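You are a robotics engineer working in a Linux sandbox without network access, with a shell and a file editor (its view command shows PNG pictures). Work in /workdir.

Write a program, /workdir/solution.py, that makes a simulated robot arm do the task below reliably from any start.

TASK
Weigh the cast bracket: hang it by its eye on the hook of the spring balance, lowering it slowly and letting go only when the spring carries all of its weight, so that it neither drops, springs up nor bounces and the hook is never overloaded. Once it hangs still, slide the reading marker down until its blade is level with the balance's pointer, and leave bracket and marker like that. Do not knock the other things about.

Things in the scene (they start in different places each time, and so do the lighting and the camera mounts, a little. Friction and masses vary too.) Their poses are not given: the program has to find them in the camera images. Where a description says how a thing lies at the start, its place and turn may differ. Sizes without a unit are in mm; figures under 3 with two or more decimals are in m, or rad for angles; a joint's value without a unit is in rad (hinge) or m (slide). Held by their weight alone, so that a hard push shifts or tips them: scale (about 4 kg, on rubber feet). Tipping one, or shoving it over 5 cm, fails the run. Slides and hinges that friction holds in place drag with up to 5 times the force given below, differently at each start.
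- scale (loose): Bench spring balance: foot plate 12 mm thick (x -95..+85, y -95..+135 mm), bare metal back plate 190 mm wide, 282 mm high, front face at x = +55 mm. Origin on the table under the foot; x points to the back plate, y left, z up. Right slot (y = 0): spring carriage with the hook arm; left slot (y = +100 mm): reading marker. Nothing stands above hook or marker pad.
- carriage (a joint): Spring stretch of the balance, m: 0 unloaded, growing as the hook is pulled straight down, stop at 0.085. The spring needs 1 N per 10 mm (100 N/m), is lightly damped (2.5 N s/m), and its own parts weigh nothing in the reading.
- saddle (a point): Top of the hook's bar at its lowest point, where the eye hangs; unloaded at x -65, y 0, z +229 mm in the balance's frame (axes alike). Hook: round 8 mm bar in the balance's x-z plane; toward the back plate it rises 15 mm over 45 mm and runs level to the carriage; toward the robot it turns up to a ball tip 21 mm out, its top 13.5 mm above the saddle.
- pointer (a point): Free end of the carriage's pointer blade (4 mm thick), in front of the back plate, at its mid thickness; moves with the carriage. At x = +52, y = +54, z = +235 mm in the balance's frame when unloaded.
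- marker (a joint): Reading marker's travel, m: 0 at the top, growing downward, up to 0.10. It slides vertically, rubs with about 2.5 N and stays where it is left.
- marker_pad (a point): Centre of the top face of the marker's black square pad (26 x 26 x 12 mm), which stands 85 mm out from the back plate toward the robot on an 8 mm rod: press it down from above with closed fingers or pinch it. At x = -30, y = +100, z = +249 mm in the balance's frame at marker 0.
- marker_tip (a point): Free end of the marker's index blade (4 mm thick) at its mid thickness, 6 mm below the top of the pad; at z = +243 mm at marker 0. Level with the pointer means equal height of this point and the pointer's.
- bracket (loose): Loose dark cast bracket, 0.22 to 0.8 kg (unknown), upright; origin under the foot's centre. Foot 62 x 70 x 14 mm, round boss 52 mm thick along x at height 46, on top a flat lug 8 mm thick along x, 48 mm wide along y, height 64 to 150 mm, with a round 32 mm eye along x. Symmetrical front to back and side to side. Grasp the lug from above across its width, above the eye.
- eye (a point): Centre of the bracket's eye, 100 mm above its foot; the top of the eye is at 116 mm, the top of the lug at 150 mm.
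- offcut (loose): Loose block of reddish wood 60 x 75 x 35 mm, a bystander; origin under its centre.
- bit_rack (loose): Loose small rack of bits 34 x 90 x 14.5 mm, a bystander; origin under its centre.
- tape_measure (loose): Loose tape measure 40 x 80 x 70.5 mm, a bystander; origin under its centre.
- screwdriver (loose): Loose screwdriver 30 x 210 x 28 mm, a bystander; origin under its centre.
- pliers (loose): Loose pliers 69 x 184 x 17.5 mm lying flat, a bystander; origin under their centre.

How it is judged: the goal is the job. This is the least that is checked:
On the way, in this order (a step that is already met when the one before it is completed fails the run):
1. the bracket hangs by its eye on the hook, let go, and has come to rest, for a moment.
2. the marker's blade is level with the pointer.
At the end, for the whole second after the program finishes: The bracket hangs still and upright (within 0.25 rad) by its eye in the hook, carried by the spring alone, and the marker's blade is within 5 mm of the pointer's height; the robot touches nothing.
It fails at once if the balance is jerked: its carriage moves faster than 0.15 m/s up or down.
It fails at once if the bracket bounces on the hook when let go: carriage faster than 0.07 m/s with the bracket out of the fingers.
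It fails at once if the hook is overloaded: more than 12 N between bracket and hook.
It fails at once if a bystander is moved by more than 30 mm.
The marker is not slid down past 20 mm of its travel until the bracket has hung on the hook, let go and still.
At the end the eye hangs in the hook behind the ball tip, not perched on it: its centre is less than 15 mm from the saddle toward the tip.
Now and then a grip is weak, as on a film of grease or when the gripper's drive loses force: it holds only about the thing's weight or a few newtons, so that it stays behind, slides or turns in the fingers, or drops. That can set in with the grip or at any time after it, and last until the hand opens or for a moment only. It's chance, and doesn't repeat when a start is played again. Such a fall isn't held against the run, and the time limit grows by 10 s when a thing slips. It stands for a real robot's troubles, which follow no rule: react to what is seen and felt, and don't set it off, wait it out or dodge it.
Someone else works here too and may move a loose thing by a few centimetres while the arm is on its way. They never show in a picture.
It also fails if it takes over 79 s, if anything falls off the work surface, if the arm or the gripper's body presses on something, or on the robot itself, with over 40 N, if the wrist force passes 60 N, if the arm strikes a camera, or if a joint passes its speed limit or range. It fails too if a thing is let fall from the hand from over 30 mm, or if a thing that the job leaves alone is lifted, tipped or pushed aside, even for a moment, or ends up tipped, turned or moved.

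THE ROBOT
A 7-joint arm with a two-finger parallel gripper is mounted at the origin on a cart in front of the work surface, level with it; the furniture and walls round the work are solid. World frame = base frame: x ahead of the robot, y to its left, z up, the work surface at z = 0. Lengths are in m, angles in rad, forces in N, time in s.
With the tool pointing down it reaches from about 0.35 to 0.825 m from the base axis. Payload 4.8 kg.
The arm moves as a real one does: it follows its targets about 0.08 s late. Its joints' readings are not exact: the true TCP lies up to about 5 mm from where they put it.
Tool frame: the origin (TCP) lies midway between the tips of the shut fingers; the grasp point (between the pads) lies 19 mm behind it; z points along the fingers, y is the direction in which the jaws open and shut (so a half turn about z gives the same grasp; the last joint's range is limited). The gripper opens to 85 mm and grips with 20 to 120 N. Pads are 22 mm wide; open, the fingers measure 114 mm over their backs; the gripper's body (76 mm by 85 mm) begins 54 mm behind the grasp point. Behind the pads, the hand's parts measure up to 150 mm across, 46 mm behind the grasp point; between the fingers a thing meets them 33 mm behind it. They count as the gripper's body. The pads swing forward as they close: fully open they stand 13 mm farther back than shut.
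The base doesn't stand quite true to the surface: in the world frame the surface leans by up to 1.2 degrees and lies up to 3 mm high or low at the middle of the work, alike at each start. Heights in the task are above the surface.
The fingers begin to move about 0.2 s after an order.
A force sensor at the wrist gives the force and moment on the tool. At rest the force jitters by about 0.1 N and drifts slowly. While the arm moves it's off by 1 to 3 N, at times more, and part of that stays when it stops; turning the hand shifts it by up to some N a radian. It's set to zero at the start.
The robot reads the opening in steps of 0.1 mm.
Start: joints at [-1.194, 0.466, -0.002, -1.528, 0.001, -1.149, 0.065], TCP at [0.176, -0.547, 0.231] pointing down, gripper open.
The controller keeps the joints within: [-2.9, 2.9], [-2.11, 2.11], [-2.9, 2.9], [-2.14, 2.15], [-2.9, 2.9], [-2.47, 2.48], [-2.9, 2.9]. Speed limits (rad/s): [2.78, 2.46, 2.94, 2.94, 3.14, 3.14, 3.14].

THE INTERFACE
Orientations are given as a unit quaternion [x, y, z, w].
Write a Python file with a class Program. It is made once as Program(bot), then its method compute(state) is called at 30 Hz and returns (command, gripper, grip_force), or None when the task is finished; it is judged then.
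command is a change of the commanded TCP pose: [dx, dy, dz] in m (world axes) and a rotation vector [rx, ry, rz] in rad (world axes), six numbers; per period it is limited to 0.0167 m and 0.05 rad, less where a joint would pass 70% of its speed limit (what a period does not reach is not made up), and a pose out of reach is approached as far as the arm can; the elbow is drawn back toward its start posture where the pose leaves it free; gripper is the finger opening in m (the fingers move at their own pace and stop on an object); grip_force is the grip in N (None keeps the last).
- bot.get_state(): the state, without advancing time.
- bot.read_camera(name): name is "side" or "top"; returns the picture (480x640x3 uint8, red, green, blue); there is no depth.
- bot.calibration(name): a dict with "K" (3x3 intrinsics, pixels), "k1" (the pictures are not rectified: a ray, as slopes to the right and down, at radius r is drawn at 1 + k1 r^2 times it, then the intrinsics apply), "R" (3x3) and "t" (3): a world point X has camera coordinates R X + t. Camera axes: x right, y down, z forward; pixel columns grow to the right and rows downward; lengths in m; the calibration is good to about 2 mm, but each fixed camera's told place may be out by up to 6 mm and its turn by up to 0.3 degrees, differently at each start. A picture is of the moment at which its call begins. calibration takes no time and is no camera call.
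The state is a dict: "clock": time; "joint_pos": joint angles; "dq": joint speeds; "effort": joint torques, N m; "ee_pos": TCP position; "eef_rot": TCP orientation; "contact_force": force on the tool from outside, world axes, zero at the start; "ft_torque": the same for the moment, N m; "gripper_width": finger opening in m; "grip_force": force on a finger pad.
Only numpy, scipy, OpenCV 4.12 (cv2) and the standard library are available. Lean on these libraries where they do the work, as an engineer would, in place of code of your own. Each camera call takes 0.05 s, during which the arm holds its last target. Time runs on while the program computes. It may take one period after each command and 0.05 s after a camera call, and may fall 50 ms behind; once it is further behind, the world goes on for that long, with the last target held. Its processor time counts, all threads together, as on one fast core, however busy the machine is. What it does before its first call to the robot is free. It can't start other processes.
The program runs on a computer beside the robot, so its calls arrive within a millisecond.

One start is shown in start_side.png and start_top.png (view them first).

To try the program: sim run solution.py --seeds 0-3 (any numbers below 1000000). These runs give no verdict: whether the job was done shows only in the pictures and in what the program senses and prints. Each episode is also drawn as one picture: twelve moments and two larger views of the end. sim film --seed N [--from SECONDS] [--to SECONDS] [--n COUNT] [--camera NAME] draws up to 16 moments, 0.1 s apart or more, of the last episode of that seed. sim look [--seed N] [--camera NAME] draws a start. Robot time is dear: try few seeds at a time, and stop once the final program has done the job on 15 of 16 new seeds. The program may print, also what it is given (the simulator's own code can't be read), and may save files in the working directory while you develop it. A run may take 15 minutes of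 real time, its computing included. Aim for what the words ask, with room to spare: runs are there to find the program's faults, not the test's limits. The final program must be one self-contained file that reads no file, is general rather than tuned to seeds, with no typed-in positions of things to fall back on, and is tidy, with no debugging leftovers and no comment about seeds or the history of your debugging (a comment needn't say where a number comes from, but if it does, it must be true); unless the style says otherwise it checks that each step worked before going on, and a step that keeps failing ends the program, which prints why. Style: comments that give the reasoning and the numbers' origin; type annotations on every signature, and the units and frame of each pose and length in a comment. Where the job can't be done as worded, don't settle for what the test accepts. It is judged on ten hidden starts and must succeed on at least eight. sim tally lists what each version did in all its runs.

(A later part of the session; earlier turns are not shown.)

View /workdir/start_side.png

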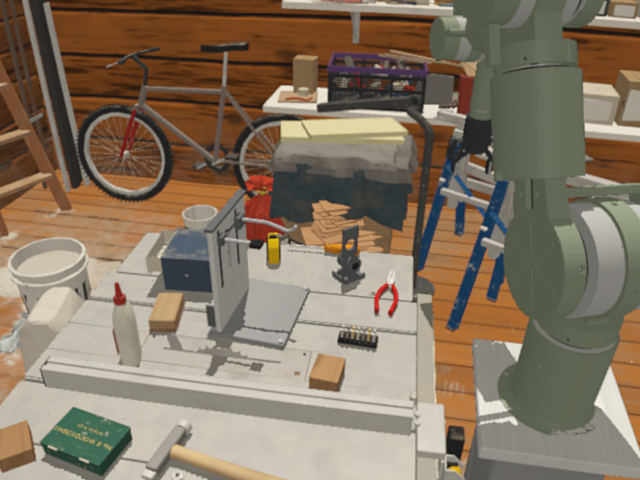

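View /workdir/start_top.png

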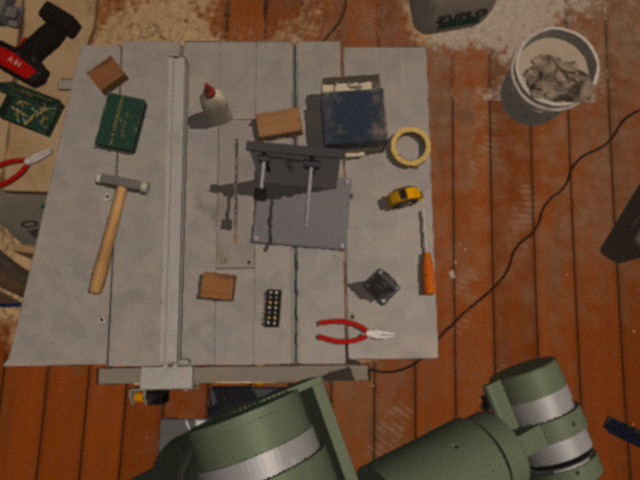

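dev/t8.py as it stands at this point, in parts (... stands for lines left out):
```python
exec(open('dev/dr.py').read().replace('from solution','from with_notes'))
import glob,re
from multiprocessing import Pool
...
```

```bash
cd /workdir; sed -i 's/< 0.7 \* self.surveyed/< 0.75 * self.surveyed/' dev/with_notes.py; python3 - <<'E'
exec(open('dev/dr.py').read().replace('from solution','from with_notes'))
import with_notes; with_notes.SEEN=0
rows=[]
for k,M in ((12,LUGLESS),(232,BRACKET),(246,BRACKET),(212,BRACKET)):
    s=Sight(B(pickle.load(open(f'data/s{k}.pkl','rb')))); b=s.survey(); e=s.look('side'); p=s.standing(e,M,b); c=e[1].project(b.at([0,0,.07]))
    print(k,s.dbg,[scores(Sighting(*e,M,q),np.zeros((1,3)),True)*100 for q in (b,p)])
    rows.append(np.vstack([draw(e,m,c,38,50,5) for m in ([],[(M,b)],[(M,p)])]))
cv2.imwrite('pics/z.png',np.hstack(rows))
E
```

View /workdir/pics/z.png

```text
12 [0.4444444444444444] [array([67.4]), array([65.1])]
232 [0.7477477477477478] [array([64.2]), array([74.2])]
246 [0.7311827956989247] [array([64.7]), array([78.4])]
212 [0.8526315789473684] [array([95.4]), array([94.5])]
```

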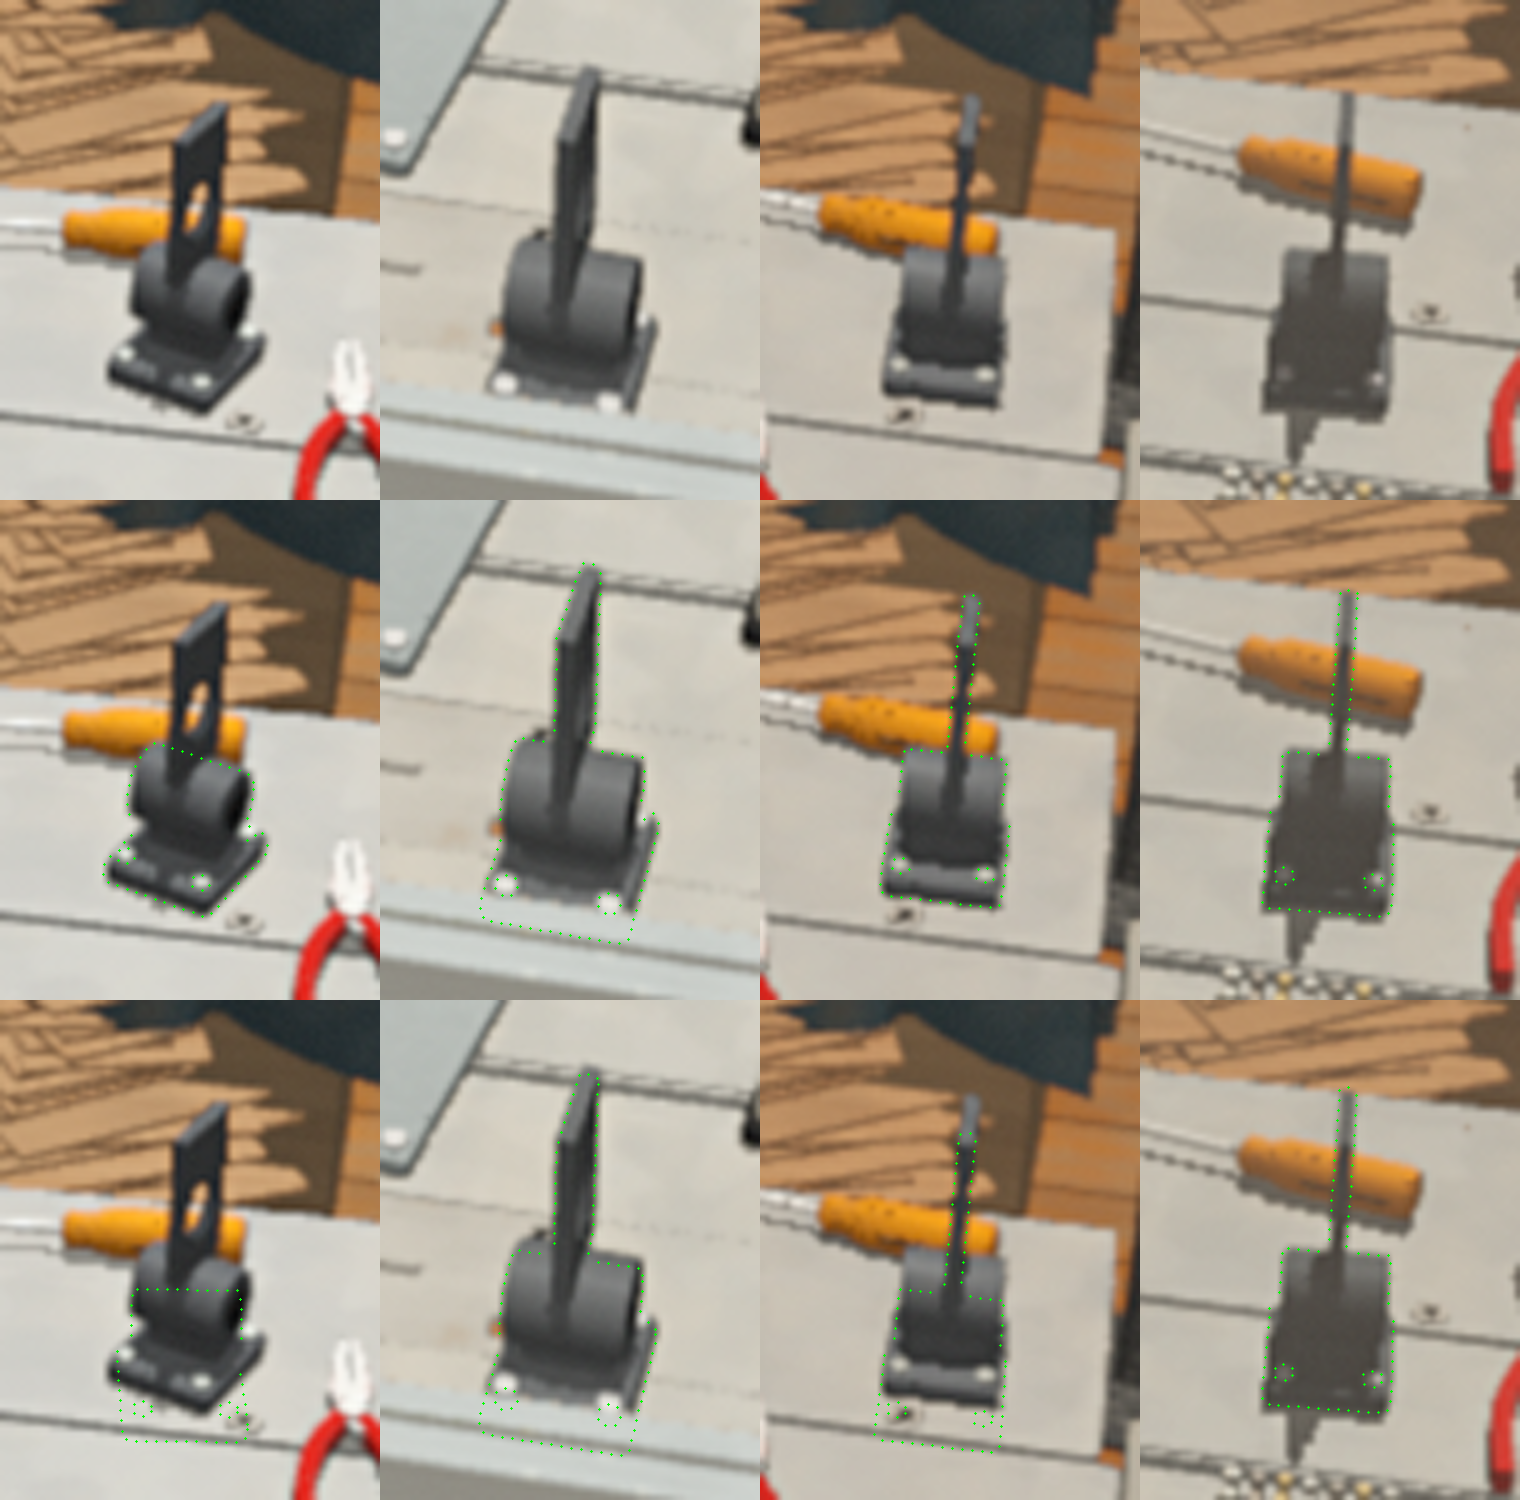

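```bash
cd /workdir && cat dev/strip.sh dev/go.sh dev/inj.sh; wc -l dev/with_notes.py; cat -n dev/with_notes.py | sed -n 1,420p
```

```bash
cd /workdir && cat -n dev/with_notes.py | sed -n 420,1000p
```

```text
python3 - <<'P'
import re
s=open('/workdir/dev/with_notes.py').read()
s=re.sub(r'(?m)^ *self\.note\(.*\n','',s); s=re.sub(r'(?m)^ *self\.dbg ?=.*\n','',s)
s=s.replace('''    def note(self, *a: Any) -> None:
        pass

''','')
open('/workdir/solution.py','w').write(s)
P
cd /workdir; cat dev/with_notes.py dev/wrap.py > dev/logged.py; sim run dev/logged.py --seeds $1 | tee dev/last.log | cut -c1-400
python3 - <<'P'
import re,os
t=open('dev/last.log').read()
for b in re.split(r'(?m)^(?=seed \d+:)',t):
    m=re.match(r'seed (\d+):.*?(/workdir/data/run_\d+.pkl)',b,re.S)
    if m and os.path.exists(m[2]): os.rename(m[2],'data/r%s.pkl'%m[1])
P
cat dev/last.log >> dev/all.log
cd /workdir; (cat solution.py dev/wrap.py; echo "MODE='$1'"; cat dev/inject.py) > dev/inj_$1.py; sim run dev/inj_$1.py --seeds $2 | tee dev/inj_$1.log | cut -c1-300
f=$(grep -o '/workdir/data/run_[0-9]*.pkl' dev/inj_$1.log | head -1); mv $f data/r$2.pkl
950 dev/with_notes.py
     1	"""Hang the cast bracket on the spring balance and set the reading marker.
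     2	
     3	Sight: outlines of simple solid models are fitted to the edges in the pictures.
     4	Touch: the bracket is weighed at the wrist as it leaves the table, and lowered on
     5	the hook until the wrist is relieved of just that weight.
     6	
     7	Units are m, rad, N and s; a figure followed by `* MM`, or given to box() or bar(),
     8	is in mm. "World" is the robot's base frame; the balance's and the bracket's own
     9	frames are those of the task description.
    10	"""
    11	from __future__ import annotations
    12	
    13	import itertools
    14	from collections import deque
    15	from collections.abc import Callable, Generator, Sequence
    16	from typing import Any, NamedTuple
    17	
    18	import cv2
    19	import numpy as np
    20	from scipy.optimize import least_squares
    21	from scipy.spatial.transform import Rotation
    22	
    23	cv2.setNumThreads(1)
    24	
    25	Array = np.ndarray
    26	Vector = Sequence[float] | np.ndarray
    27	Steps = Generator[np.ndarray, None, Any]  # yields one arm command per control period
    28	MM = 1e-3
    29	RATE = 30  # control periods per s
    30	
    31	
    32	class Setback(Exception):
    33	    """A step did not work, but grasping anew may help."""
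    34	
    35	
    36	class Lost(Setback):
    37	    """A thing is not where it was thought to be; the scene must be surveyed again."""
    38	
    39	
    40	class Failure(Exception):
    41	    """The job cannot be finished."""
    42	
    43	
    44	# ---------------------------------------------------------------------- geometry
    45	
    46	def rotation(rotvec: Vector) -> Array:
    47	    """Matrix of a rotation vector (rad)."""
    48	    return cv2.Rodrigues(np.asarray(rotvec, float))[0]
    49	
    50	
    51	def turn_between(a: Pose, b: Pose) -> Array:
    52	    """Rotation vector (rad, parent axes) that takes a's axes to b's."""
    53	    return Rotation.from_matrix(b.R @ a.R.T).as_rotvec()
    54	
    55	
    56	class Pose(NamedTuple):
    57	    """A frame: origin p (m) and axes R in its parent frame, the world unless stated."""
    58	    p: Array
    59	    R: Array
    60	
    61	    def at(self, points: Vector) -> Array:
    62	        """Points (m) of this frame in the parent frame."""
    63	        return np.asarray(points) @ self.R.T + self.p
    64	
    65	    def times(self, other: Pose) -> Pose:
    66	        """`other`, given in this frame, in the parent frame."""
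    67	        return Pose(self.at(other.p), self.R @ other.R)
    68	
    69	    def inverse(self) -> Pose:
    70	        return Pose(-self.p @ self.R, self.R.T)
    71	
    72	    def moved(self, shift: Vector, turn: Vector = (0, 0, 0)) -> Pose:
    73	        """Shifted (m), then turned (rotation vector, rad), both in its own axes."""
    74	        return Pose(self.at(shift), self.R @ rotation(turn))
    75	
    76	    def slid(self, v: Vector) -> Pose:
    77	        """Moved in its own x-y plane by v = (x m, y m, yaw rad)."""
    78	        return self.moved((v[0], v[1], 0), (0, 0, v[2]))
    79	
    80	    def raised(self, height: float) -> Pose:
    81	        """Shifted by `height` (m) along the parent's z axis."""
    82	        return Pose(self.p + (0, 0, height), self.R)
    83	
    84	    def plan(self) -> Array:
    85	        """(x m, y m, yaw rad) in the parent frame."""
    86	        return np.array([*self.p[:2], np.arctan2(self.R[1, 0], self.R[0, 0])])
    87	
    88	
    89	WORLD = Pose(np.zeros(3), np.eye(3))
    90	DOWN = Pose(np.zeros(3), np.diag([1.0, -1.0, -1.0]))  # tool in an upright frame, jaws along y
    91	# The table top in the world, which leans alike at each start: the mean of some sixty
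    92	# surveys. Each survey sets out from it and refines it.
    93	SURFACE = WORLD.moved((0, 0, 12.3 * MM), (0.0055, 0.0137, 0))
    94	
    95	
    96	class Camera(NamedTuple):
    97	    K: Array
    98	    k1: float
    99	    pose: Pose  # world
   100	
   101	    def project(self, points: Array) -> Array:
   102	        """Pixels (column, row) of world points (m)."""
   103	        local = (points - self.pose.p) @ self.pose.R
   104	        slope = local[..., :2] / local[..., 2:]
   105	        slope = slope * (1 + self.k1 * (slope**2).sum(-1, keepdims=True))
   106	        return slope * self.K.diagonal()[:2] + self.K[:2, 2]
   107	
   108	    def nudged(self, v: Array) -> Camera:
   109	        """Corrected by v = (shift m, rotation vector rad) in its own axes."""
   110	        return self._replace(pose=self.pose.moved(v[:3], v[3:]))
   111	
   112	
   113	# ------------------------------------------------------------------------ models
   114	
   115	DARK, BRIGHT, EITHER = 1, -1, 0  # a part's shade against what lies behind it
   116	
   117	
   118	class Part(NamedTuple):
   119	    """A convex solid."""
   120	    corners: Array  # m, in the thing's own frame
   121	    shade: int
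   122	
   123	
   124	Model = list[Part]  # nearest to the cameras first; parts of one shade merge where they overlap
   125	
   126	
   127	def box(x: Vector, y: Vector, z: Vector, bevel: float, shade: int) -> Part:
   128	    """A bevelled box from its extents (mm)."""
   129	    corners = np.array(list(itertools.product(x, y, z)), float)
   130	    inward = np.sign(corners.mean(0) - corners) * bevel
   131	    return Part(np.vstack([corners + inward * (1 - axis) for axis in np.eye(3)]) * MM, shade)
   132	
   133	
   134	def bar(a: Vector, b: Vector, radius: float, shade: int) -> Part:
   135	    """A round bar from a to b (mm), which lie in one x-z plane."""
   136	    across = np.cross(np.subtract(b, a), (0, 1, 0))
   137	    angle = np.linspace(0, 2 * np.pi, 24, endpoint=False)[:, None]
   138	    ring = radius * (np.cos(angle) * across / np.linalg.norm(across) + np.sin(angle) * (0, 1, 0))
   139	    return Part(np.vstack([ring + a, ring + b]) * MM, shade)
   140	
   141	
   142	# Sizes are the task's; those it leaves out (bevels, sliders, cap, boss radius, web, bolts,
   143	# most of the hand) were measured in pictures. Marker and hook are drawn at zero travel.
   144	MARKER = [box((-43, -17), (87, 113), (237, 249), 4, DARK),  # pad
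   145	          bar((-17, 100, 243), (40, 100, 243), 4, BRIGHT),  # rod
   146	          box((40, 55), (87, 113), (232, 251), 2, DARK)]  # slider
   147	HOOK = [bar((-20, 0, 240), (38, 0, 240), 4, BRIGHT),
   148	        bar((-65, 0, 226), (-20, 0, 240), 4, BRIGHT),
   149	        bar((-86, 0, 237), (-72, 0, 226), 4, BRIGHT),
   150	        box((38, 55), (-17, 17), (220, 248), 2, DARK)]  # carriage
   151	STAND = [box((53, 70.5), (-64.5, 134.5), (278, 281.5), 1.5, EITHER),  # cap
   152	         box((55, 68), (-59, 130), (10, 278), 2, EITHER),  # back plate
   153	         box((-95, 85), (-95, 135), (0, 12), 2, DARK)]  # foot
   154	UNLOADED = HOOK + STAND
   155	BOLTS = [bar((x, y, 14), (x, y, 17), 4.5, BRIGHT) for y in (26, -26) for x in (21.5, -21.5)]
   156	BRACKET_FOOT = box((-31, 31), (-35, 35), (0, 14), 3, DARK)
   157	# In the hand the lug is left out, as the fingers' edges would pass for its own.
   158	LUGLESS = [*BOLTS[:2],
   159	           bar((-26, 0, 46), (26, 0, 46), 20, DARK),  # boss
   160	           box((-20, 20), (-14, 14), (14, 46), 0, DARK),  # web
   161	           *BOLTS[2:], BRACKET_FOOT]
   162	BRACKET = [box((-4, 4), (-24, 24), (64, 150), 1.5, DARK), *LUGLESS]  # lug first
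   163	OPEN_HAND = [bar((0, 0, -215), (0, 0, -177.5), 30, BRIGHT),  # wrist; all in the tool frame
   164	             bar((0, 0, -177.5), (0, 0, -138), 37, DARK),  # body
   165	             box((-15, 15), (-42, 42), (-140, -85), 2, DARK),  # palm
   166	             box((-14, 14), (50, 70), (-100, -60), 4, DARK),  # knuckles
   167	             box((-14, 14), (-70, -50), (-100, -60), 4, DARK),
   168	             box((-8, 8), (44, 53), (-70, -21), 1, DARK),  # fingers
   169	             box((-8, 8), (-53, -44), (-70, -21), 1, DARK)]
   170	
   171	LUG_WIDTH = 48 * MM
   172	EYE_TOP = np.array([0, 0, 116]) * MM  # m, bracket's frame
   173	SADDLE = np.array([-65, 0, 229]) * MM  # m, balance's frame, unloaded
   174	PAD = np.array([-30, 100, 249]) * MM  # m, balance's frame, marker at 0
   175	BLADE_LEAD = 8 * MM  # the marker's blade starts at z = 243 mm, the pointer at 235 mm
   176	SPRING = 100.0  # N/m
   177	
   178	
   179	# ------------------------------------------------------------------------- sight
   180	
   181	EDGE = 0.04  # relative change of brightness per pixel that makes a clear edge
   182	
   183	
   184	class Picture:
   185	    """The mean of a few frames, and its gradients relative to the local brightness."""
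   186	
   187	    def __init__(self, frames: list[Array]) -> None:
   188	        self.rgb = np.mean(frames, axis=0, dtype=np.float32)
   189	        grey = cv2.transform(self.rgb, np.full((1, 3), 1 / 3))
   190	        level = cv2.GaussianBlur(grey, (0, 0), 2.5) + 20  # 20 keeps noise in the dark small
   191	        self.sharp = self.gradient(grey, level, 0.6)  # to place an edge
   192	        self.broad = self.gradient(grey, level, 1.3)  # to find it from a pixel or two away
   193	
   194	    @staticmethod
   195	    def gradient(grey: Array, level: Array, blur: float) -> Array:
   196	        smooth = cv2.GaussianBlur(grey, (0, 0), blur)
   197	        return cv2.merge([cv2.Sobel(smooth, -1, dx, 1 - dx, scale=1 / 8) / level for dx in (1, 0)])
   198	
   199	
   200	Shot = tuple[Picture, Camera]
   201	
   202	
   203	class Sighting(NamedTuple):
   204	    """The claim that a picture shows a model at a pose (world)."""
   205	    picture: Picture
   206	    camera: Camera
   207	    model: Model
   208	    pose: Pose
   209	
   210	    def pixels(self, points: Array) -> Array:
   211	        """Pixels of points (m) in the model's frame."""
   212	        return self.camera.project(self.pose.at(points))
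   213	
   214	
   215	class Outline(NamedTuple):
   216	    points: Array  # m, model's frame
   217	    normals: Array  # outward, in the picture
   218	    shade: Array
   219	
   220	    def contrast(self, gradient: Array, pixels: Array) -> Array:
   221	        """Edge strength of the expected sign for trial placings pixels[trial, point]."""
   222	        sampled = cv2.remap(gradient, pixels.astype(np.float32), None, cv2.INTER_LINEAR)
   223	        across = (sampled * self.normals).sum(-1)
   224	        return np.where(self.shade == EITHER, np.abs(across), across * self.shade)
   225	
   226	
   227	def outline(view: Sighting, spacing: float) -> Outline:
   228	    """Points `spacing` pixels apart on the visible rims of the model's parts."""
   229	    hulls = []
   230	    for part in view.model:
   231	        pixels = view.pixels(part.corners)
   232	        order = cv2.convexHull(pixels.astype(np.float32), returnPoints=False)[:, 0]
   233	        side = np.roll(pixels[order], -1, 0) - pixels[order]
   234	        length = np.linalg.norm(side, axis=1) + 1e-9
   235	        normal = np.c_[side[:, 1], -side[:, 0]] / length[:, None]
   236	        hulls.append((order, length, normal, (normal * pixels[order]).sum(1)))
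   237	    pieces = []
   238	    for i, (part, (order, length, normal, _)) in enumerate(zip(view.model, hulls)):
   239	        run = np.r_[0, np.cumsum(length)]
   240	        along = np.arange(spacing / 2, run[-1], spacing)
   241	        k = np.searchsorted(run, along) - 1
   242	        share = ((along - run[k]) / length[k])[:, None]
   243	        points = part.corners[order[k]] * (1 - share) + part.corners[np.roll(order, -1)[k]] * share
   244	        pixels, free = view.pixels(points), np.ones(len(points), bool)
   245	        for j, (_, _, other_normal, other_offset) in enumerate(hulls):
   246	            if j < i or (j > i and view.model[j].shade == part.shade != EITHER):
   247	                free &= (pixels @ other_normal.T - other_offset).max(1) > 1.0
   248	        pieces.append((points[free], normal[k][free], np.full(free.sum(), part.shade)))
   249	    return Outline(*map(np.concatenate, zip(*pieces)))
   250	
   251	
   252	class Edges(NamedTuple):
   253	    """For each point of an outline, the edge found across it."""
   254	    line: Outline
   255	    offset: Array  # pixels, along the normal from the picture's origin
   256	    weight: Array  # 0 for no edge to 1 for a clear one
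   257	
   258	    def misfit(self, view: Sighting) -> Array:
   259	        """Pixels from each edge to the outline as `view` places it."""
   260	        return (view.pixels(self.line.points) * self.line.normals).sum(1) - self.offset
   261	
   262	    def agreement(self, view: Sighting) -> float:
   263	        """Share of the outline that lies within a pixel of an edge."""
   264	        return float(np.mean((self.weight > 0.3) & (np.abs(self.misfit(view)) < 1)))
   265	
   266	
   267	def find_edges(view: Sighting, reach: float) -> Edges:
   268	    """The best edge within `reach` pixels of each outline point, to a fraction of a pixel."""
   269	    line = outline(view, 2.0)
   270	    pixels, steps = view.pixels(line.points), np.arange(-reach, reach + 0.01, 0.5)
   271	    c = line.contrast(view.picture.sharp, pixels + steps[:, None, None] * line.normals)
   272	    peak = (c[1:-1] > c[:-2]) & (c[1:-1] >= c[2:])
   273	    merit = np.where(peak, c[1:-1], 0) * np.exp(-(steps[1:-1, None] / reach)**2)
   274	    k, n = merit.argmax(0) + 1, np.arange(len(pixels))
   275	    found = merit.max(0) > 0.4 * EDGE
   276	    before, top, after = c[k - 1, n], c[k, n], c[k + 1, n]
   277	    shift = steps[k] + 0.25 * (after - before) / np.maximum(2 * top - before - after, 1e-6)
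   278	    return Edges(line, (pixels * line.normals).sum(1) + shift * found, np.tanh(top / EDGE) * found)
   279	
   280	
   281	def fit(scene: Callable[[Array], list[Sighting]], spread: Vector,
   282	        first: Array | None = None, reaches: Vector = (2, 1.5)) -> tuple[Array, list[float]]:
   283	    """The values for which scene() lies best on the edges, and each sighting's agreement.
   284	
   285	    The values are expected to be 0 +- spread; the search begins at `first`, and looks for
   286	    edges within each of `reaches` (pixels) in turn.
   287	    """
   288	    spread = np.asarray(spread)
   289	    scaled = np.zeros(len(spread)) if first is None else first / spread
   290	    for reach in reaches:
   291	        edges = [find_edges(view, reach) for view in scene(scaled * spread)]
   292	
   293	        def residuals(u: Array) -> Array:
   294	            r = np.concatenate([e.misfit(s) * e.weight for e, s in zip(edges, scene(u * spread))])
   295	            # Cauchy loss on the edges alone, since some belong to shadows and clutter.
   296	            knee = reach / 4
   297	            return np.r_[np.sign(r) * knee * np.sqrt(np.log1p((r / knee)**2)), u]
   298	
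   299	        scaled = least_squares(residuals, scaled, method="lm", ftol=1e-3).x
   300	    return scaled * spread, [e.agreement(s) for e, s in zip(edges, scene(scaled * spread))]
   301	
   302	
   303	def grid(reach: Vector, step: float) -> Array:
   304	    """All shifts (m) within +-reach = (x, y, z), `step` apart."""
   305	    ticks = [np.arange(-round(r / step), round(r / step) + 1) * step for r in reach]
   306	    return np.stack(np.meshgrid(*ticks), -1).reshape(-1, 3)
   307	
   308	
   309	def scores(view: Sighting, shifts: Array, fine: bool = False) -> Array:
   310	    """How well (-1 to 1) the outline lies on edges after each shift (m, world)."""
   311	    line = outline(view, 1.5 if fine else 3.0)
   312	    # Over a few centimetres the outline moves without changing its shape.
   313	    middle = view.pose.at(line.points.mean(0))
   314	    slide = view.camera.project(middle + shifts) - view.camera.project(middle)
   315	    gradient = view.picture.sharp if fine else view.picture.broad
   316	    contrast = line.contrast(gradient, view.pixels(line.points) + slide[:, None])
   317	    return np.tanh(contrast / EDGE).mean(1)
   318	
   319	
   320	def sweep(shot: Shot, model: Model, poses: list[Pose], shifts: Array,
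   321	          fine: bool = False) -> list[tuple[float, Pose]]:
   322	    """Each pose (world) after its best shift (m, own axes), with its score; the best first."""
   323	    found = []
   324	    for pose in poses:
   325	        score = scores(Sighting(*shot, model, pose), shifts @ pose.R.T, fine)
   326	        found.append((float(score.max()), pose.moved(shifts[score.argmax()])))
   327	    return sorted(found, key=lambda item: -item[0])
   328	
   329	
   330	def candidates(picture: Picture, camera: Camera, parts: list[Part], height: float,
   331	               detail: float, yaws: Array) -> list[Array]:
   332	    """Likely places (x m, y m, yaw rad; on the table) of parts at `height` (m), seen from above.
   333	
   334	    The picture is redrawn as a plan of all the arm can reach, freed of shading
   335	    coarser than `detail` (m), and correlated with the parts' shades.
   336	    """
   337	    cell, half = 3 * MM, 45
   338	    x, y = np.meshgrid(np.arange(0.25, 0.9, cell), np.arange(-0.55, 0.45, cell), indexing="ij")
   339	    pixels = camera.project(SURFACE.at(np.dstack([x, y, np.full_like(x, height)]))).astype(np.float32)
   340	    plan = cv2.remap(picture.rgb, pixels, None, cv2.INTER_LINEAR, borderMode=cv2.BORDER_REPLICATE)
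   341	    plan = np.log(plan.max(2) + 10)
   342	    plan = np.tanh((plan - cv2.GaussianBlur(plan, (0, 0), detail / cell)) / 0.15)
   343	    layers = []
   344	    for yaw in yaws:
   345	        stencil = np.zeros((2 * half + 1, 2 * half + 1), np.float32)
   346	        for part in parts:
   347	            corners = WORLD.slid((0, 0, yaw)).at(part.corners)[:, 1::-1] / cell + half
   348	            cv2.fillConvexPoly(stencil, cv2.convexHull(np.int32(np.round(corners))), -part.shade)
   349	        stencil -= cv2.GaussianBlur(stencil, (0, 0), detail / cell)
   350	        layers.append(cv2.filter2D(plan, -1, stencil))
   351	    score, yaw = np.max(layers, 0), yaws[np.argmax(layers, 0)]
   352	    peak = score == cv2.dilate(score, np.ones((11, 11)))
   353	    return list(np.c_[x[peak], y[peak], yaw[peak]][np.argsort(-score[peak])[:8]])
   354	
   355	
   356	SEEN = 0.45  # least agreement to accept; right fits reach 0.6 or more
   357	
   358	
   359	class Sight:
   360	    """The two cameras, and the balance's pose as they have shown it."""
   361	
   362	    def __init__(self, bot: Any) -> None:
   363	        self.bot = bot
   364	        self.cameras: dict[str, Camera] = {}
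   365	        for name in ("side", "top"):
   366	            told = bot.calibration(name)
   367	            pose = Pose(np.asarray(told["t"]), np.asarray(told["R"])).inverse()
   368	            self.cameras[name] = Camera(np.asarray(told["K"]), told["k1"], pose)
   369	        self.balance = WORLD  # world; set by survey()
   370	        self.surveyed_agreement = 0.0  # stand_agreement() at the survey
   371	
   372	    def look(self, name: str) -> Shot:
   373	        frames = 3 if name == "top" else 1  # the top camera is over three times as noisy
   374	        return Picture([self.bot.read_camera(name) for _ in range(frames)]), self.cameras[name]
   375	
   376	    def survey(self) -> Pose:
   377	        """Find the balance, the surface and the cameras' errors; return the bracket (world)."""
   378	        side, top = self.look("side"), self.look("top")
   379	        balance = self.rough_balance(top)
   380	
   381	        # The cameras' errors can part their views by some 3 cm along the table. The gap is
   382	        # common to both things, and the side view also tells the bracket from look-alikes.
   383	        gaps = grid((0.024, 0.036, 0), 2 * MM)
   384	        balance_score = scores(Sighting(*side, UNLOADED, balance), gaps)
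   385	        trials = [(score + balance_score + scores(Sighting(*side, BRACKET, pose), gaps), pose)
   386	                  for score, pose in self.bracket_candidates(top)]
   387	        total, bracket = max(trials, key=lambda trial: trial[0].max())
   388	
   389	        def unpack(v: Array) -> tuple[Pose, list[Shot]]:
   390	            # v (m, rad): surface height and lean (3), cameras (6 + 6), balance (3), bracket (3).
   391	            # Returns the surface's correction (world) and the shots with their cameras corrected.
   392	            lean = Pose(balance.p + (0, 0, v[0]), rotation((v[1], v[2], 0)))
   393	            return lean.moved(-balance.p), [(side[0], side[1].nudged(v[3:9])),
   394	                                            (top[0], top[1].nudged(v[9:15]))]
   395	
   396	        def scene(v: Array) -> list[Sighting]:
   397	            surface, shots = unpack(v)
   398	            things = [(UNLOADED, surface.times(balance).slid(v[15:18])),
   399	                      (BRACKET, surface.times(bracket).slid(v[18:]))]
   400	            return [Sighting(*shot, *thing) for thing in things for shot in shots]
   401	
   402	        # The cameras' spreads are half of the task's bounds, the surface's the surveys' scatter.
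   403	        spread = [1 * MM, 0.004, 0.004] + ([3 * MM] * 3 + [0.0025] * 3) * 2 + [0.05, 0.05, 0.5] * 2
   404	        first = np.zeros(len(spread))
   405	        first[3:6] = -gaps[total.argmax()] @ side[1].pose.R
   406	        values, agreement = fit(scene, spread, first, (4, 3, 2, 2))
   407	        self.dbg=values,agreement
   408	        if min(np.mean(agreement[:2]), np.mean(agreement[2:])) < SEEN:
   409	            raise Lost("the balance and the upright bracket are not both to be seen")
   410	        balance_side, balance_top, bracket_side, _ = scene(values)
   411	        self.cameras = {"side": balance_side.camera, "top": balance_top.camera}
   412	        self.balance = balance_side.pose
   413	        self.surveyed_agreement = self.stand_agreement((side[0], self.cameras["side"]))
   414	        return bracket_side.pose
   415	
   416	    @staticmethod
   417	    def rough_balance(top: Shot) -> Pose:
   418	        """The balance's pose (world) to a few mm, from above."""
   419	        # Pad, rod and hook lie at nearly one height and make a flat pattern. In some lights the
   420	        # bars do not stand out, in others the pad alone does not, so both cues are tried.
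```

```text
   420	        # bars do not stand out, in others the pad alone does not, so both cues are tried.
   421	        yaws = np.arange(-0.72, 0.73, 0.06)
   422	        places = candidates(*top, MARKER[:2] + HOOK[:3], 243 * MM, 8 * MM, yaws)
   423	        poses = [SURFACE.slid(place) for place in places]
   424	        pad = box((-13, 13), (-13, 13), (0, 12), 0, DARK)
   425	        for place in candidates(*top, [pad], 243 * MM, 15 * MM, np.zeros(1)):
   426	            poses += [SURFACE.slid((*place[:2], yaw)).moved(-PAD * (1, 1, 0)) for yaw in yaws]
   427	        best = sweep(top, MARKER + UNLOADED, poses, grid((0.009, 0.009, 0), 3 * MM))[:4]
   428	        poses = [pose.slid((0, 0, yaw)) for _, pose in best for yaw in np.arange(-0.06, 0.07, 0.02)]
   429	        return sweep(top, MARKER + UNLOADED, poses, grid((0.012, 0.012, 0), 2 * MM))[0][1]
   430	
   431	    @staticmethod
   432	    def bracket_candidates(top: Shot) -> list[tuple[float, Pose]]:
   433	        """Scores and poses (world) of what looks from above like the upright bracket."""
   434	        places = candidates(*top, [BRACKET_FOOT], 30 * MM, 20 * MM, np.array([0, np.pi / 4]))
   435	        poses = [SURFACE.slid((*place[:2], yaw)) for place in places for yaw in np.arange(-1.5, 1.6, 0.15)]
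   436	        return sweep(top, BRACKET, poses, grid((0.024, 0.024, 0), 3 * MM))[:16]
   437	
   438	    def standing(self, shot: Shot, model: Model, last: Pose) -> Pose:
   439	        """Pose (world) of the bracket, which may have been slid a few cm from `last`."""
   440	        poses = [last.slid((0, 0, yaw)) for yaw in np.arange(-0.6, 0.61, 0.15)]
   441	        # The coarse search can be fooled by clutter, so its best few and the old place compete.
   442	        places = [last] + [pose for _, pose in sweep(shot, model, poses, grid((0.06, 0.06, 0), 3 * MM))[:3]]
   443	        poses = [place.slid((0, 0, yaw)) for place in places for yaw in np.arange(-0.15, 0.16, 0.05)]
   444	        rough = sweep(shot, model, poses, grid((0.006, 0.012, 0), MM), fine=True)[0][1]
   445	        v, agreement = fit(lambda v: [Sighting(*shot, model, rough.slid(v))], (0.02, 0.02, 0.2))
   446	        self.dbg = agreement
   447	        if agreement[0] < SEEN:
   448	            raise Lost("the bracket is not near where it stood")
   449	        return rough.slid(v)
   450	
   451	    @staticmethod
   452	    def aloft(shot: Shot, model: Model, expected: Pose, reach: Vector, tilt: float) -> tuple[Pose, float]:
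   453	        """Pose (world) and agreement of the bracket held or hung by its lug, near `expected`.
   454	
   455	        It may have shifted up to `reach` (m, own axes) and swung up to `tilt` (rad) about y.
   456	        A shift along y would look like one along z, but jaws or hook leave no room for that.
   457	        """
   458	        poses = [expected.moved(EYE_TOP, (0, a, 0)).moved(-EYE_TOP)
   459	                 for a in np.arange(-tilt, tilt + 0.001, 0.025)]
   460	        rough = sweep(shot, model, poses, grid(reach, MM), fine=True)[0][1].moved(EYE_TOP)
   461	
   462	        def pose(v: Array) -> Pose:
   463	            # v: shift as a share of `reach` (3), tilt and yaw (rad).
   464	            return rough.moved(v[:3] * reach, (0, v[3], v[4])).moved(-EYE_TOP)
   465	
   466	        v, agreement = fit(lambda v: [Sighting(*shot, model, pose(v))], (1, 1, 1, 0.1, 0.05))
   467	        return pose(v), agreement[0]
   468	
   469	    def hand(self, shot: Shot, tcp: Pose) -> Array:
   470	        """Where the open hand's TCP is seen (m, world), taken to be at the height of `tcp`."""
   471	        rough = sweep(shot, OPEN_HAND, [tcp], grid((0.02, 0.026, 0), 2 * MM))[0][1]
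   472	        v, agreement = fit(lambda v: [Sighting(*shot, OPEN_HAND, rough.moved((*v, 0)))], (0.01, 0.01),
   473	                           reaches=(3, 2))
   474	        self.dbg = agreement
   475	        if agreement[0] < 0.25:  # the model is crude, and half of it has a dark background
   476	            raise Lost("the hand is not seen where the joints put it")
   477	        return rough.at((*v, 0))
   478	
   479	    def stand_agreement(self, shot: Shot) -> float:
   480	        """How well a picture agrees with the balance's fixed parts being where they were surveyed."""
   481	        view = Sighting(*shot, STAND, self.balance)
   482	        return find_edges(view, 2).agreement(view)
   483	
   484	    def confirm_balance(self, shot: Shot) -> None:
   485	        """Raise Lost if the balance is no longer where it was surveyed."""
   486	        self.dbg = (self.stand_agreement(shot) / self.surveyed_agreement,)
   487	        if self.stand_agreement(shot) < 0.75 * self.surveyed_agreement:
   488	            raise Lost("the balance has been moved")
   489	
   490	    def marker_travel(self, shot: Shot, expected: float) -> float:
   491	        """The marker's travel (m), looked for within 15 mm of `expected`."""
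   492	        # The bare rod is left out: it is brighter or darker than the table as the light falls.
   493	        model = [part for part in MARKER if part.shade == DARK]
   494	        poses = [self.balance.moved((0, 0, -expected))]
   495	        rough = sweep(shot, model, poses, grid((0, 0, 0.015), MM), fine=True)[0][1]
   496	        v, agreement = fit(lambda v: [Sighting(*shot, model, rough.moved((v[0], 0, v[1])))], (MM, 0.01))
   497	        self.dbg = agreement
   498	        if agreement[0] < SEEN:
   499	            raise Lost("the marker is not to be seen")
   500	        return -self.balance.inverse().at(rough.p)[2] - v[1]
   501	
   502	
   503	# --------------------------------------------------------------------------- arm
   504	
   505	OPEN = 85 * MM
   506	GRIP = 80.0  # N; ten times the heaviest bracket's weight
   507	
   508	
   509	class Arm:
   510	    """Smooth moves, the gripper's orders and the wrist force."""
   511	
   512	    def __init__(self) -> None:
   513	        self.state: dict[str, Any] = {}
   514	        self.target = WORLD  # commanded TCP, world; set by the first update()
   515	        self.opening = OPEN  # m, commanded
   516	        self.forces: deque[Array] = deque(maxlen=4)  # N, world; the last 0.13 s
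   517	
   518	    def update(self, state: dict[str, Any]) -> None:
   519	        first, self.state = not self.state, state
   520	        self.forces.append(np.array(state["contact_force"]))
   521	        if first:
   522	            self.target = self.tcp
   523	
   524	    @property
   525	    def tcp(self) -> Pose:
   526	        """Measured TCP, world."""
   527	        return Pose(np.array(self.state["ee_pos"]), Rotation.from_quat(self.state["eef_rot"]).as_matrix())
   528	
   529	    @property
   530	    def force(self) -> Array:
   531	        """Smoothed force on the tool (N, world)."""
   532	        return np.mean(self.forces, axis=0)
   533	
   534	    @property
   535	    def holding(self) -> bool:
   536	        """Whether the fingers are shut on something as wide as the lug (the pads give 2 mm)."""
   537	        return self.opening == 0 and abs(self.state["gripper_width"] - LUG_WIDTH) < 5 * MM
   538	
   539	    def step(self, goal: Pose) -> Steps:
   540	        """Command `goal` (world) in one period."""
   541	        command = np.r_[goal.p - self.target.p, turn_between(self.target, goal)]
   542	        self.target = goal
   543	        yield command
   544	
   545	    def rest(self, seconds: float) -> Steps:
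   546	        """Hold still; return the mean force (N, world)."""
   547	        forces = []
   548	        for _ in range(max(1, round(seconds * RATE))):
   549	            yield np.zeros(6)
   550	            forces.append(self.forces[-1])
   551	        return np.mean(forces, axis=0)
   552	
   553	    def move(self, goal: Pose, speed: float, stop: Callable[[], bool] | None = None,
   554	             via: Sequence[Array] = ()) -> Steps:
   555	        """Go to `goal` through the points `via` (world) at a mean `speed` (m/s).
   556	
   557	        Return False if stop() cut the move short.
   558	        """
   559	        start, turn = self.target, turn_between(self.target, goal)
   560	        points = np.array([start.p, *via, goal.p])
   561	        run = np.r_[0, np.cumsum(np.linalg.norm(np.diff(points, axis=0), axis=1))]
   562	        # The ramp peaks at 1.57 times the mean, so 0.8 rad/s keeps under the 1.5 rad/s allowed.
   563	        for share in ramp(max(run[-1] / speed, np.linalg.norm(turn) / 0.8)):
   564	            p = np.array([np.interp(share * run[-1], run, axis) for axis in points.T])
   565	            yield from self.step(Pose(p, rotation(share * turn) @ start.R))
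   566	            if stop and stop():
   567	                yield from self.halt()
   568	                return False
   569	        return True
   570	
   571	    def halt(self) -> Steps:
   572	        """Take back the command's lead over the arm, which would otherwise press on."""
   573	        # 8 mm is half of what one period allows; any excess would be dropped unnoticed.
   574	        periods = int(np.linalg.norm(self.tcp.p - self.target.p) / (8 * MM)) + 1
   575	        for p in np.linspace(self.target.p, self.tcp.p, periods + 1)[1:]:
   576	            yield from self.step(Pose(p, self.target.R))
   577	
   578	    def rise(self, height: float, speed: float = 0.12) -> Steps:
   579	        """Go straight up to `height` (m, world z), if below it, at a mean `speed` (m/s)."""
   580	        if height > self.target.p[2]:
   581	            yield from self.move(self.target.raised(height - self.target.p[2]), speed)
   582	
   583	    def ease_fingers(self, start: float, end: float, seconds: float) -> Steps:
   584	        """Order the opening from `start` to `end` (m) at an even pace."""
   585	        for opening in np.linspace(start, end, round(seconds * RATE)):
   586	            self.opening = float(opening)
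   587	            yield from self.rest(1 / RATE)
   588	
   589	    def pushed(self, limit: float) -> Callable[[], bool]:
   590	        """A test for the force having changed by over `limit` (N) from now."""
   591	        before = self.force
   592	        return lambda: bool(np.linalg.norm(self.force - before) > limit)
   593	
   594	
   595	def ramp(seconds: float) -> Array:
   596	    """The share of a move done after each period, starting and ending at rest."""
   597	    return (1 - np.cos(np.linspace(0, np.pi, int(max(seconds, 0.4) * RATE) + 2)[1:])) / 2
   598	
   599	
   600	# --------------------------------------------------------------------------- job
   601	
   602	CRUISE = 0.32  # m, world z of the TCP; clears the 282 mm back plate
   603	TRIES = 4
   604	
   605	# The path of the top of the eye onto the hook (m, balance's frame). It sets out a hand's
   606	# depth from the ball, passes with the ball's centre (z = 237 mm) in the middle of the
   607	# 32 mm eye, and ends over the saddle with the bar (z = 225 mm) in the middle.
   608	BEFORE_HOOK = np.array([-145, 0, 252]) * MM
   609	OVER_BALL = np.array([-86, 0, 251]) * MM
   610	OVER_SADDLE = np.array([-65, 0, 241]) * MM
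   611	# The 8 mm lug bridges the hook's bend, so the top of the eye stays a little above the
   612	# saddle, and a little more while the hand keeps it from settling. Both were measured.
   613	SEAT, HELD_SEAT = 1 * MM, 2.3 * MM
   614	
   615	
   616	class Program:
   617	    def __init__(self, bot: Any) -> None:
   618	        self.sight, self.arm = Sight(bot), Arm()
   619	        self.offset = np.zeros(3)  # m, world: a point as the joints give it, less as it is seen
   620	        self.place: Pose | None = None  # where the bracket last stood, world; None if unknown
   621	        self.held = WORLD  # the bracket in the tool frame; set by grasp()
   622	        self.weight = 0.0  # N; set by weigh()
   623	        self.at_hook = False  # whether the hook may be in the held eye
   624	        self.steps = self.run()
   625	
   626	    def compute(self, state: dict[str, Any]) -> tuple[Array, float, float] | None:
   627	        self.arm.update(state)
   628	        try:
   629	            command = next(self.steps, None)
   630	        except (Failure, Setback) as reason:
   631	            print(f"Stopped: {reason}.")
   632	            return None
   633	        return None if command is None else (command, self.arm.opening, GRIP)
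   634	
   635	    def note(self, *a: Any) -> None:
   636	        pass
   637	
   638	    def run(self) -> Steps:
   639	        home = self.arm.target  # world; at its start pose the arm hides nothing
   640	        for _ in range(TRIES):
   641	            try:
   642	                if self.place is None:
   643	                    yield from self.survey(home)
   644	                unladen = yield from self.grasp()
   645	                yield from self.weigh(unladen)
   646	                laden = yield from self.carry()
   647	                yield from self.thread()
   648	                yield from self.lower(laden)
   649	                yield from self.let_go()
   650	                stretch = yield from self.await_rest()
   651	                break
   652	            except Setback as reason:
   653	                print(f"Setback: {reason}.")
   654	                self.note("setback")
   655	                yield from self.free_hand()
   656	                if isinstance(reason, Lost):
   657	                    self.place = None
   658	        else:
   659	            raise Failure(f"the bracket was not hung in {TRIES} tries")
   660	        travel = yield from self.set_marker(stretch)
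   661	        stretch = yield from self.await_rest()
   662	        print(f"Done: the spring is stretched {stretch / MM:.1f} mm ({stretch * SPRING:.2f} N), "
   663	              f"the blade is {(stretch + BLADE_LEAD - travel) / MM:+.1f} mm above the pointer.")
   664	
   665	    # Seen poses and the arm's poses differ by self.offset; the next five methods convert.
   666	
   667	    def tool_at(self, frame: Pose, point: Vector) -> Pose:
   668	        """TCP pose (world) pointing down at a point (m) of a seen, upright frame."""
   669	        return Pose(frame.at(point) + self.offset, frame.R @ DOWN.R)
   670	
   671	    def tool_for(self, bracket: Pose) -> Pose:
   672	        """TCP pose (world) at which the held bracket is seen at `bracket` (world)."""
   673	        return Pose(bracket.p + self.offset, bracket.R).times(self.held.inverse())
   674	
   675	    def eye_to(self, point: Array) -> Pose:
   676	        """TCP pose (world) that puts the top of the held eye at a point (m) of the balance."""
   677	        return self.tool_for(self.sight.balance.moved(point - EYE_TOP))
   678	
   679	    def seen_tool(self) -> Pose:
   680	        """The TCP as the cameras would place it (world)."""
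   681	        return Pose(self.arm.tcp.p - self.offset, self.arm.tcp.R)
   682	
   683	    def eye_now(self) -> Array:
   684	        """The top of the held eye (m, balance's frame)."""
   685	        return self.sight.balance.inverse().at(self.seen_tool().times(self.held).at(EYE_TOP))
< truncated lines 267-290 >
... looked at from just above the lug and
   710	        # again with the fingers round it. Only the side camera sees past the arm.
   711	        for _ in range(TRIES):
   712	            self.note("hover")
   713	            yield from arm.move(self.tool_at(self.place, (0, 0, 165 * MM)), 0.12)
   714	            yield from arm.rest(0.2)
   715	            shot = sight.look("side")
   716	            self.offset = arm.tcp.p - sight.hand(shot, arm.tcp)
   717	            self.note("hand", self.offset * 1e3, sight.dbg[0])
   718	            self.place = sight.standing(shot, BRACKET, self.place)
   719	            if not aimed((15 * MM, 12 * MM, 0.3)):  # the open jaws leave 18 mm each side
   720	                continue
   721	            self.note("descend")
   722	            arrived = yield from arm.move(self.tool_at(self.place, EYE_TOP), 0.05, arm.pushed(6))
   723	            yield from arm.rest(0.4)
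   724	            self.place = sight.standing(sight.look("side"), LUGLESS, self.place)
   725	            if arrived and aimed((5 * MM, 8 * MM, 0.15)):  # the 8 mm lug is wholly on the 22 mm pads
   726	                break
   727	            yield from arm.move(arm.target.raised(50 * MM), 0.08)
   728	        else:
   729	            raise Lost("the fingers do not get round the lug")
   730	        unladen = yield from arm.rest(1.0)
   731	        self.note("close")
   732	        # The last of the travel is slow, so that an off-centre lug is nudged over, not struck.
   733	        yield from arm.ease_fingers(LUG_WIDTH + 16 * MM, LUG_WIDTH - 3 * MM, 0.8)
   734	        arm.opening = 0.0
   735	        yield from arm.rest(0.5)
   736	        if not arm.holding:
   737	            raise Lost("the fingers did not shut on the lug's width")
   738	        # The jaws have centred the lug. That tells how far along the camera's line of sight
   739	        # the hand is, which its picture could not.
   740	        shot = sight.look("side")
   741	        self.place = sight.standing(shot, LUGLESS, self.place)
   742	        self.note("closed", self.place.inverse().at(self.seen_tool().p) * 1e3, sight.dbg[0])
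   743	        eye_top, jaw, ray = self.place.at(EYE_TOP), self.place.R[:, 1], arm.tcp.p - shot[1].pose.p
   744	        self.offset += ray * (jaw @ (self.seen_tool().p - eye_top)) / (jaw @ ray)
   745	        self.held = Pose(self.seen_tool().inverse().at(eye_top), DOWN.R).moved(-EYE_TOP)
   746	        return unladen
   747	
   748	    def confirm_hold(self, shot: Shot) -> None:
   749	        """Update the bracket's height in the hand; raise a Setback if it has slid or turned."""
   750	        expected = self.seen_tool().times(self.held)
   751	        seen, agreement = self.sight.aloft(shot, LUGLESS, expected, (0, 0, 36 * MM), 0.3)
   752	        shift = expected.inverse().at(seen.at(EYE_TOP)) - EYE_TOP  # m, bracket's axes
   753	        self.note("aloft", shift * 1e3, turn_between(expected, seen) * 1e3, agreement)
   754	        if not self.arm.holding or agreement < SEEN:
   755	            raise Lost("the bracket is not in the hand")
   756	        if np.linalg.norm(shift) > 5 * MM or np.linalg.norm(turn_between(expected, seen)[:2]) > 0.1:
   757	            raise Setback("the bracket slipped in the fingers")
   758	        self.held = self.held.moved(shift)
   759	
   760	    def weigh(self, unladen: Array) -> Steps:
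   761	        """Lift the bracket just clear and weigh it against `unladen` (N, world).
   762	
   763	        This is done on the spot, since travel and turns shift the sensor's zero.
   764	        """
   765	        arm = self.arm
   766	        self.note("lift")
   767	        yield from arm.move(arm.target.raised(14 * MM), 0.02)
   768	        yield from arm.rest(0.3)
   769	        self.weight = float((unladen - (yield from arm.rest(1.0)))[2])
   770	        self.note("weight", self.weight)
   771	        # A lug that slides in the fingers pulls on them too, so the lift must also be seen.
   772	        self.confirm_hold(self.sight.look("side"))
   773	        if not 1.6 < self.weight < 8.5:  # 0.22 to 0.8 kg, and the sensor's error
   774	            raise Setback(f"{self.weight:.1f} N is not the bracket's weight")
   775	
   776	    def carry(self) -> Steps:
   777	        """Bring the eye before the hook; return the force (N, world) felt there."""
   778	        arm = self.arm
   779	        self.note("carry")
   780	        squeeze = arm.state["grip_force"]  # N; it falls as the lug slides off the pads
   781	        goal = self.eye_to(BEFORE_HOOK)
   782	        for pose in (arm.target.raised(goal.p[2] - arm.target.p[2]), goal):
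   783	            if not (yield from arm.move(pose, 0.12, lambda: arm.state["grip_force"] < 0.9 * squeeze)):
   784	                raise Setback("the grip gave way")
   785	        yield from arm.rest(0.3)
   786	        laden = yield from arm.rest(0.4)
   787	        self.note("stage")
   788	        shot = self.sight.look("side")
   789	        self.sight.confirm_balance(shot)
   790	        self.note("balance", *self.sight.dbg)
   791	        self.confirm_hold(shot)
   792	        return laden
   793	
   794	    def thread(self) -> Steps:
   795	        """Pass the eye over the ball to above the saddle, touching nothing."""
   796	        arm = self.arm
   797	        self.note("thread")
   798	        self.at_hook = True
   799	        before, bumped = arm.force, arm.pushed(3.5)  # the sensor errs by up to 1.5 N at this pace
   800	        arrived = yield from arm.move(self.eye_to(OVER_SADDLE), 0.032, lambda: bumped() or not arm.holding,
   801	                                      [self.eye_to(OVER_BALL).p])
   802	        if not arrived:
   803	            # A bracket that slips once past the ball lands on the hook, and can be lowered from there.
   804	            relieved = (yield from arm.rest(0.3))[2] - before[2] > 1
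   805	            if not relieved or self.eye_now()[0] < OVER_BALL[0]:
   806	                raise Lost("the bracket bumped the hook or slipped in front of it")
   807	
   808	    def lower(self, laden: Array) -> Steps:
   809	        """Lower the bracket until the wrist, which felt `laden` (N, world), is rid of its weight."""
   810	        arm, sight = self.arm, self.sight
   811	        yield from arm.rest(0.2)
   812	        now = yield from arm.rest(0.5)
   813	        self.note("tare", (now - laden) * 10)
   814	        sight.confirm_balance(sight.look("side"))
   815	        self.note("lower", *sight.dbg)
   816	        balanced = SADDLE[2] + HELD_SEAT - self.weight / SPRING  # m, balance's z of the eye's top
   817	        if now[2] - laden[2] < 0.8:  # within the sensor's error: it hangs free of the hook
   818	            empty = (laden + now) / 2 + (0, 0, self.weight)
   819	            distance = self.eye_now()[2] - balanced  # m, down
   820	        else:
   821	            empty = laden + (0, 0, self.weight)
   822	            distance = (empty - now)[2] / SPRING
   823	        # Let go from this far off (m), the bracket would reach half of the 0.07 m/s allowed.
   824	        tolerance = 0.035 * np.sqrt(self.weight / 9.81 / SPRING)
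   825	        for _ in range(TRIES):
   826	            # At a mean 0.02 m/s the carriage stays far below the 0.15 m/s of a jerk.
   827	            for share in np.diff(ramp(abs(distance) / 0.02), prepend=0):
   828	                if not arm.holding:
   829	                    return  # await_rest() will see whether it fell on the hook
   830	                load = arm.force - empty
   831	                if distance > 0 and load[2] > 0.8:
   832	                    break
   833	                # Yielding 0.8 mm/s per N of side force lets the eye find the bottom of the hook.
   834	                give = np.sign(load) * np.clip(np.abs(load) - 0.5, 0, 4) * (1, 1, 0) * 0.8 * MM / RATE
   835	                down = -sight.balance.R[:, 2] * share * distance
   836	                yield from arm.step(Pose(arm.target.p + down + give, arm.target.R))
   837	            yield from arm.rest(0.2)
   838	            by_force = (empty - (yield from arm.rest(0.7)))[2] / SPRING
   839	            by_height = self.eye_now()[2] - balanced
   840	            self.note("relief", by_force, by_height, (arm.force - empty) * 10, self.eye_now() * 1e3)
   841	            if by_force - by_height > 15 * MM:
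   842	                break  # the eye has missed the hook
   843	            # Each is good to about 1.5 mm; if they part, the lug has slid and only the force is right.
   844	            distance = (by_force + by_height) / 2 if abs(by_force - by_height) < 5 * MM else by_force
   845	            if abs(distance) < tolerance:
   846	                return
   847	        raise Lost("the spring does not take the weight")
   848	
   849	    def let_go(self) -> Steps:
   850	        """Ease the fingers off, so that the bracket settles between them, then leave straight up."""
   851	        arm = self.arm
   852	        self.note("let go")
   853	        width = arm.state["gripper_width"]
   854	        yield from arm.ease_fingers(width, width + 7 * MM, 1.6)
   855	        arm.opening = OPEN
   856	        yield from arm.rest(0.6)
   857	        self.note("away")
   858	        self.at_hook = False
   859	        yield from arm.rise(CRUISE)
   860	
   861	    def free_hand(self) -> Steps:
   862	        """Open the hand, after standing a bracket that is still in it where it came from."""
   863	        arm = self.arm
   864	        yield from arm.rest(0.1)
   865	        if arm.holding and self.at_hook:
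   866	            via = [self.eye_to(p).p for p in (OVER_SADDLE, OVER_BALL) if p[0] < self.eye_now()[0] + 5 * MM]
   867	            before = arm.force
   868	            if not (yield from arm.move(self.eye_to(BEFORE_HOOK), 0.032,
   869	                                        lambda: np.linalg.norm((arm.force - before)[:2]) > 8, via)):
   870	                raise Failure("the bracket is caught on the hook")
   871	        self.at_hook = False
   872	        if arm.holding:
   873	            # The last 38 mm are felt for: it may have slid by all of the lug's 34 mm on the pads.
   874	            down = self.tool_for(self.place)
   875	            height = arm.target.p[2] - down.p[2]
   876	            for pose in (down.raised(height), down.raised(min(height, 38 * MM))):
   877	                if arm.holding and np.linalg.norm(pose.p - arm.target.p) > 5 * MM:
   878	                    yield from arm.move(pose, 0.12, lambda: not arm.holding)
   879	            if arm.holding:
   880	                yield from arm.move(down, 0.025, arm.pushed(abs(self.weight) + 3))
   881	                yield from arm.rest(0.2)
   882	        if not arm.holding:
   883	            self.place = None
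   884	        arm.opening = OPEN
   885	        yield from arm.rest(0.7)
   886	        yield from arm.move(arm.target.raised(50 * MM), 0.08)
   887	
   888	    def await_rest(self) -> Steps:
   889	        """Check that the bracket hangs in the hook and wait until it is still; return the stretch (m).
   890	
   891	        The stretch is read from the bracket, which shows far better than the thin pointer.
   892	        """
   893	        sight = self.sight
   894	        expected = sight.balance.moved(SADDLE - EYE_TOP - (0, 0, self.weight / SPRING))
   895	        for _ in range(20):
   896	            # On one rim of its 8 mm thick eye, some 80 mm above its bulk, it would lean 0.05 rad.
   897	            hanging, agreement = sight.aloft(sight.look("side"), BRACKET, expected, (0.022, 0, 0.007), 0.05)
   898	            seat = sight.balance.inverse().at(hanging.at(EYE_TOP)) - SADDLE  # m, balance's axes
   899	            self.note("hanging", seat * 1e3, turn_between(sight.balance, hanging) * 1e3, agreement)
   900	            if agreement < SEEN:
   901	                raise Lost("the bracket is not seen on the hook")
   902	            edges = []
   903	            for _ in range(7):  # about 0.6 s, the period of a swing or a bounce
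   904	                edges.append(find_edges(Sighting(*sight.look("side"), BRACKET, hanging), 3))
   905	                yield from self.arm.rest(1 / RATE)
   906	            unclear = np.min([e.weight for e in edges], axis=0) < 0.7
   907	            sway = np.ptp([e.offset for e in edges], axis=0)[~unclear]  # pixels, of 2 mm each
   908	            self.note("sway", np.percentile(sway, 75), float(unclear.mean()))
   909	            if unclear.mean() < 0.7 and np.percentile(sway, 75) < 0.2:
   910	                if seat[0] < -14 * MM:
   911	                    raise Failure("the bracket is perched on the hook's tip")
   912	                return SEAT - seat[2]
   913	        raise Failure("the bracket does not come to rest")
   914	
   915	    def set_marker(self, stretch: float) -> Steps:
   916	        """Press the marker down to the pointer, for a `stretch` (m); return the marker's travel (m).
   917	
   918	        Pressing cannot bring it back up, so the first press stops 10 mm short, and each
   919	        further one goes deeper by just what the camera shows to be missing.
   920	        """
   921	        arm, sight = self.arm, self.sight
   922	        self.note("marker")
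   923	        goal = stretch + BLADE_LEAD
   924	        travel, depth = 0.0, goal - 10 * MM  # m below the pad's top at zero travel: pad, TCP
   925	
   926	        def pad(below: float) -> Pose:
   927	            """TCP pose (world) on the pad's line, `below` (m) its top at zero travel."""
   928	            return self.tool_at(sight.balance, PAD - (0, 0, below))
   929	
   930	        arm.opening = 0.0
   931	        yield from arm.move(pad(-50 * MM), 0.12)
   932	        for _ in range(TRIES):
   933	            yield from arm.move(pad(travel - 12 * MM), 0.1)
   934	            self.note("press")
   935	            # The slide drags with at most 12.5 N, and the fingertips may rub as much.
   936	            if not (yield from arm.move(pad(depth), 0.025, arm.pushed(28))):
   937	                yield from arm.rise(CRUISE)
   938	                raise Failure("the marker does not slide")
   939	            yield from arm.rest(0.3)
   940	            reached = PAD[2] - sight.balance.inverse().at(self.seen_tool().p)[2]
   941	            self.note("pressed", depth, reached)
   942	            yield from arm.move(pad(depth - 80 * MM), 0.1)
   943	            travel = sight.marker_travel(sight.look("side"), max(reached, travel))
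   944	            self.note("read", travel, sight.dbg[0], goal - travel)
   945	            if travel > goal + 4 * MM:
   946	                raise Failure("the marker went past the pointer")
   947	            if travel > goal - 1.5 * MM:
   948	                return travel
   949	            depth = reached + goal - travel
   950	        raise Failure("the marker does not reach the pointer")
```

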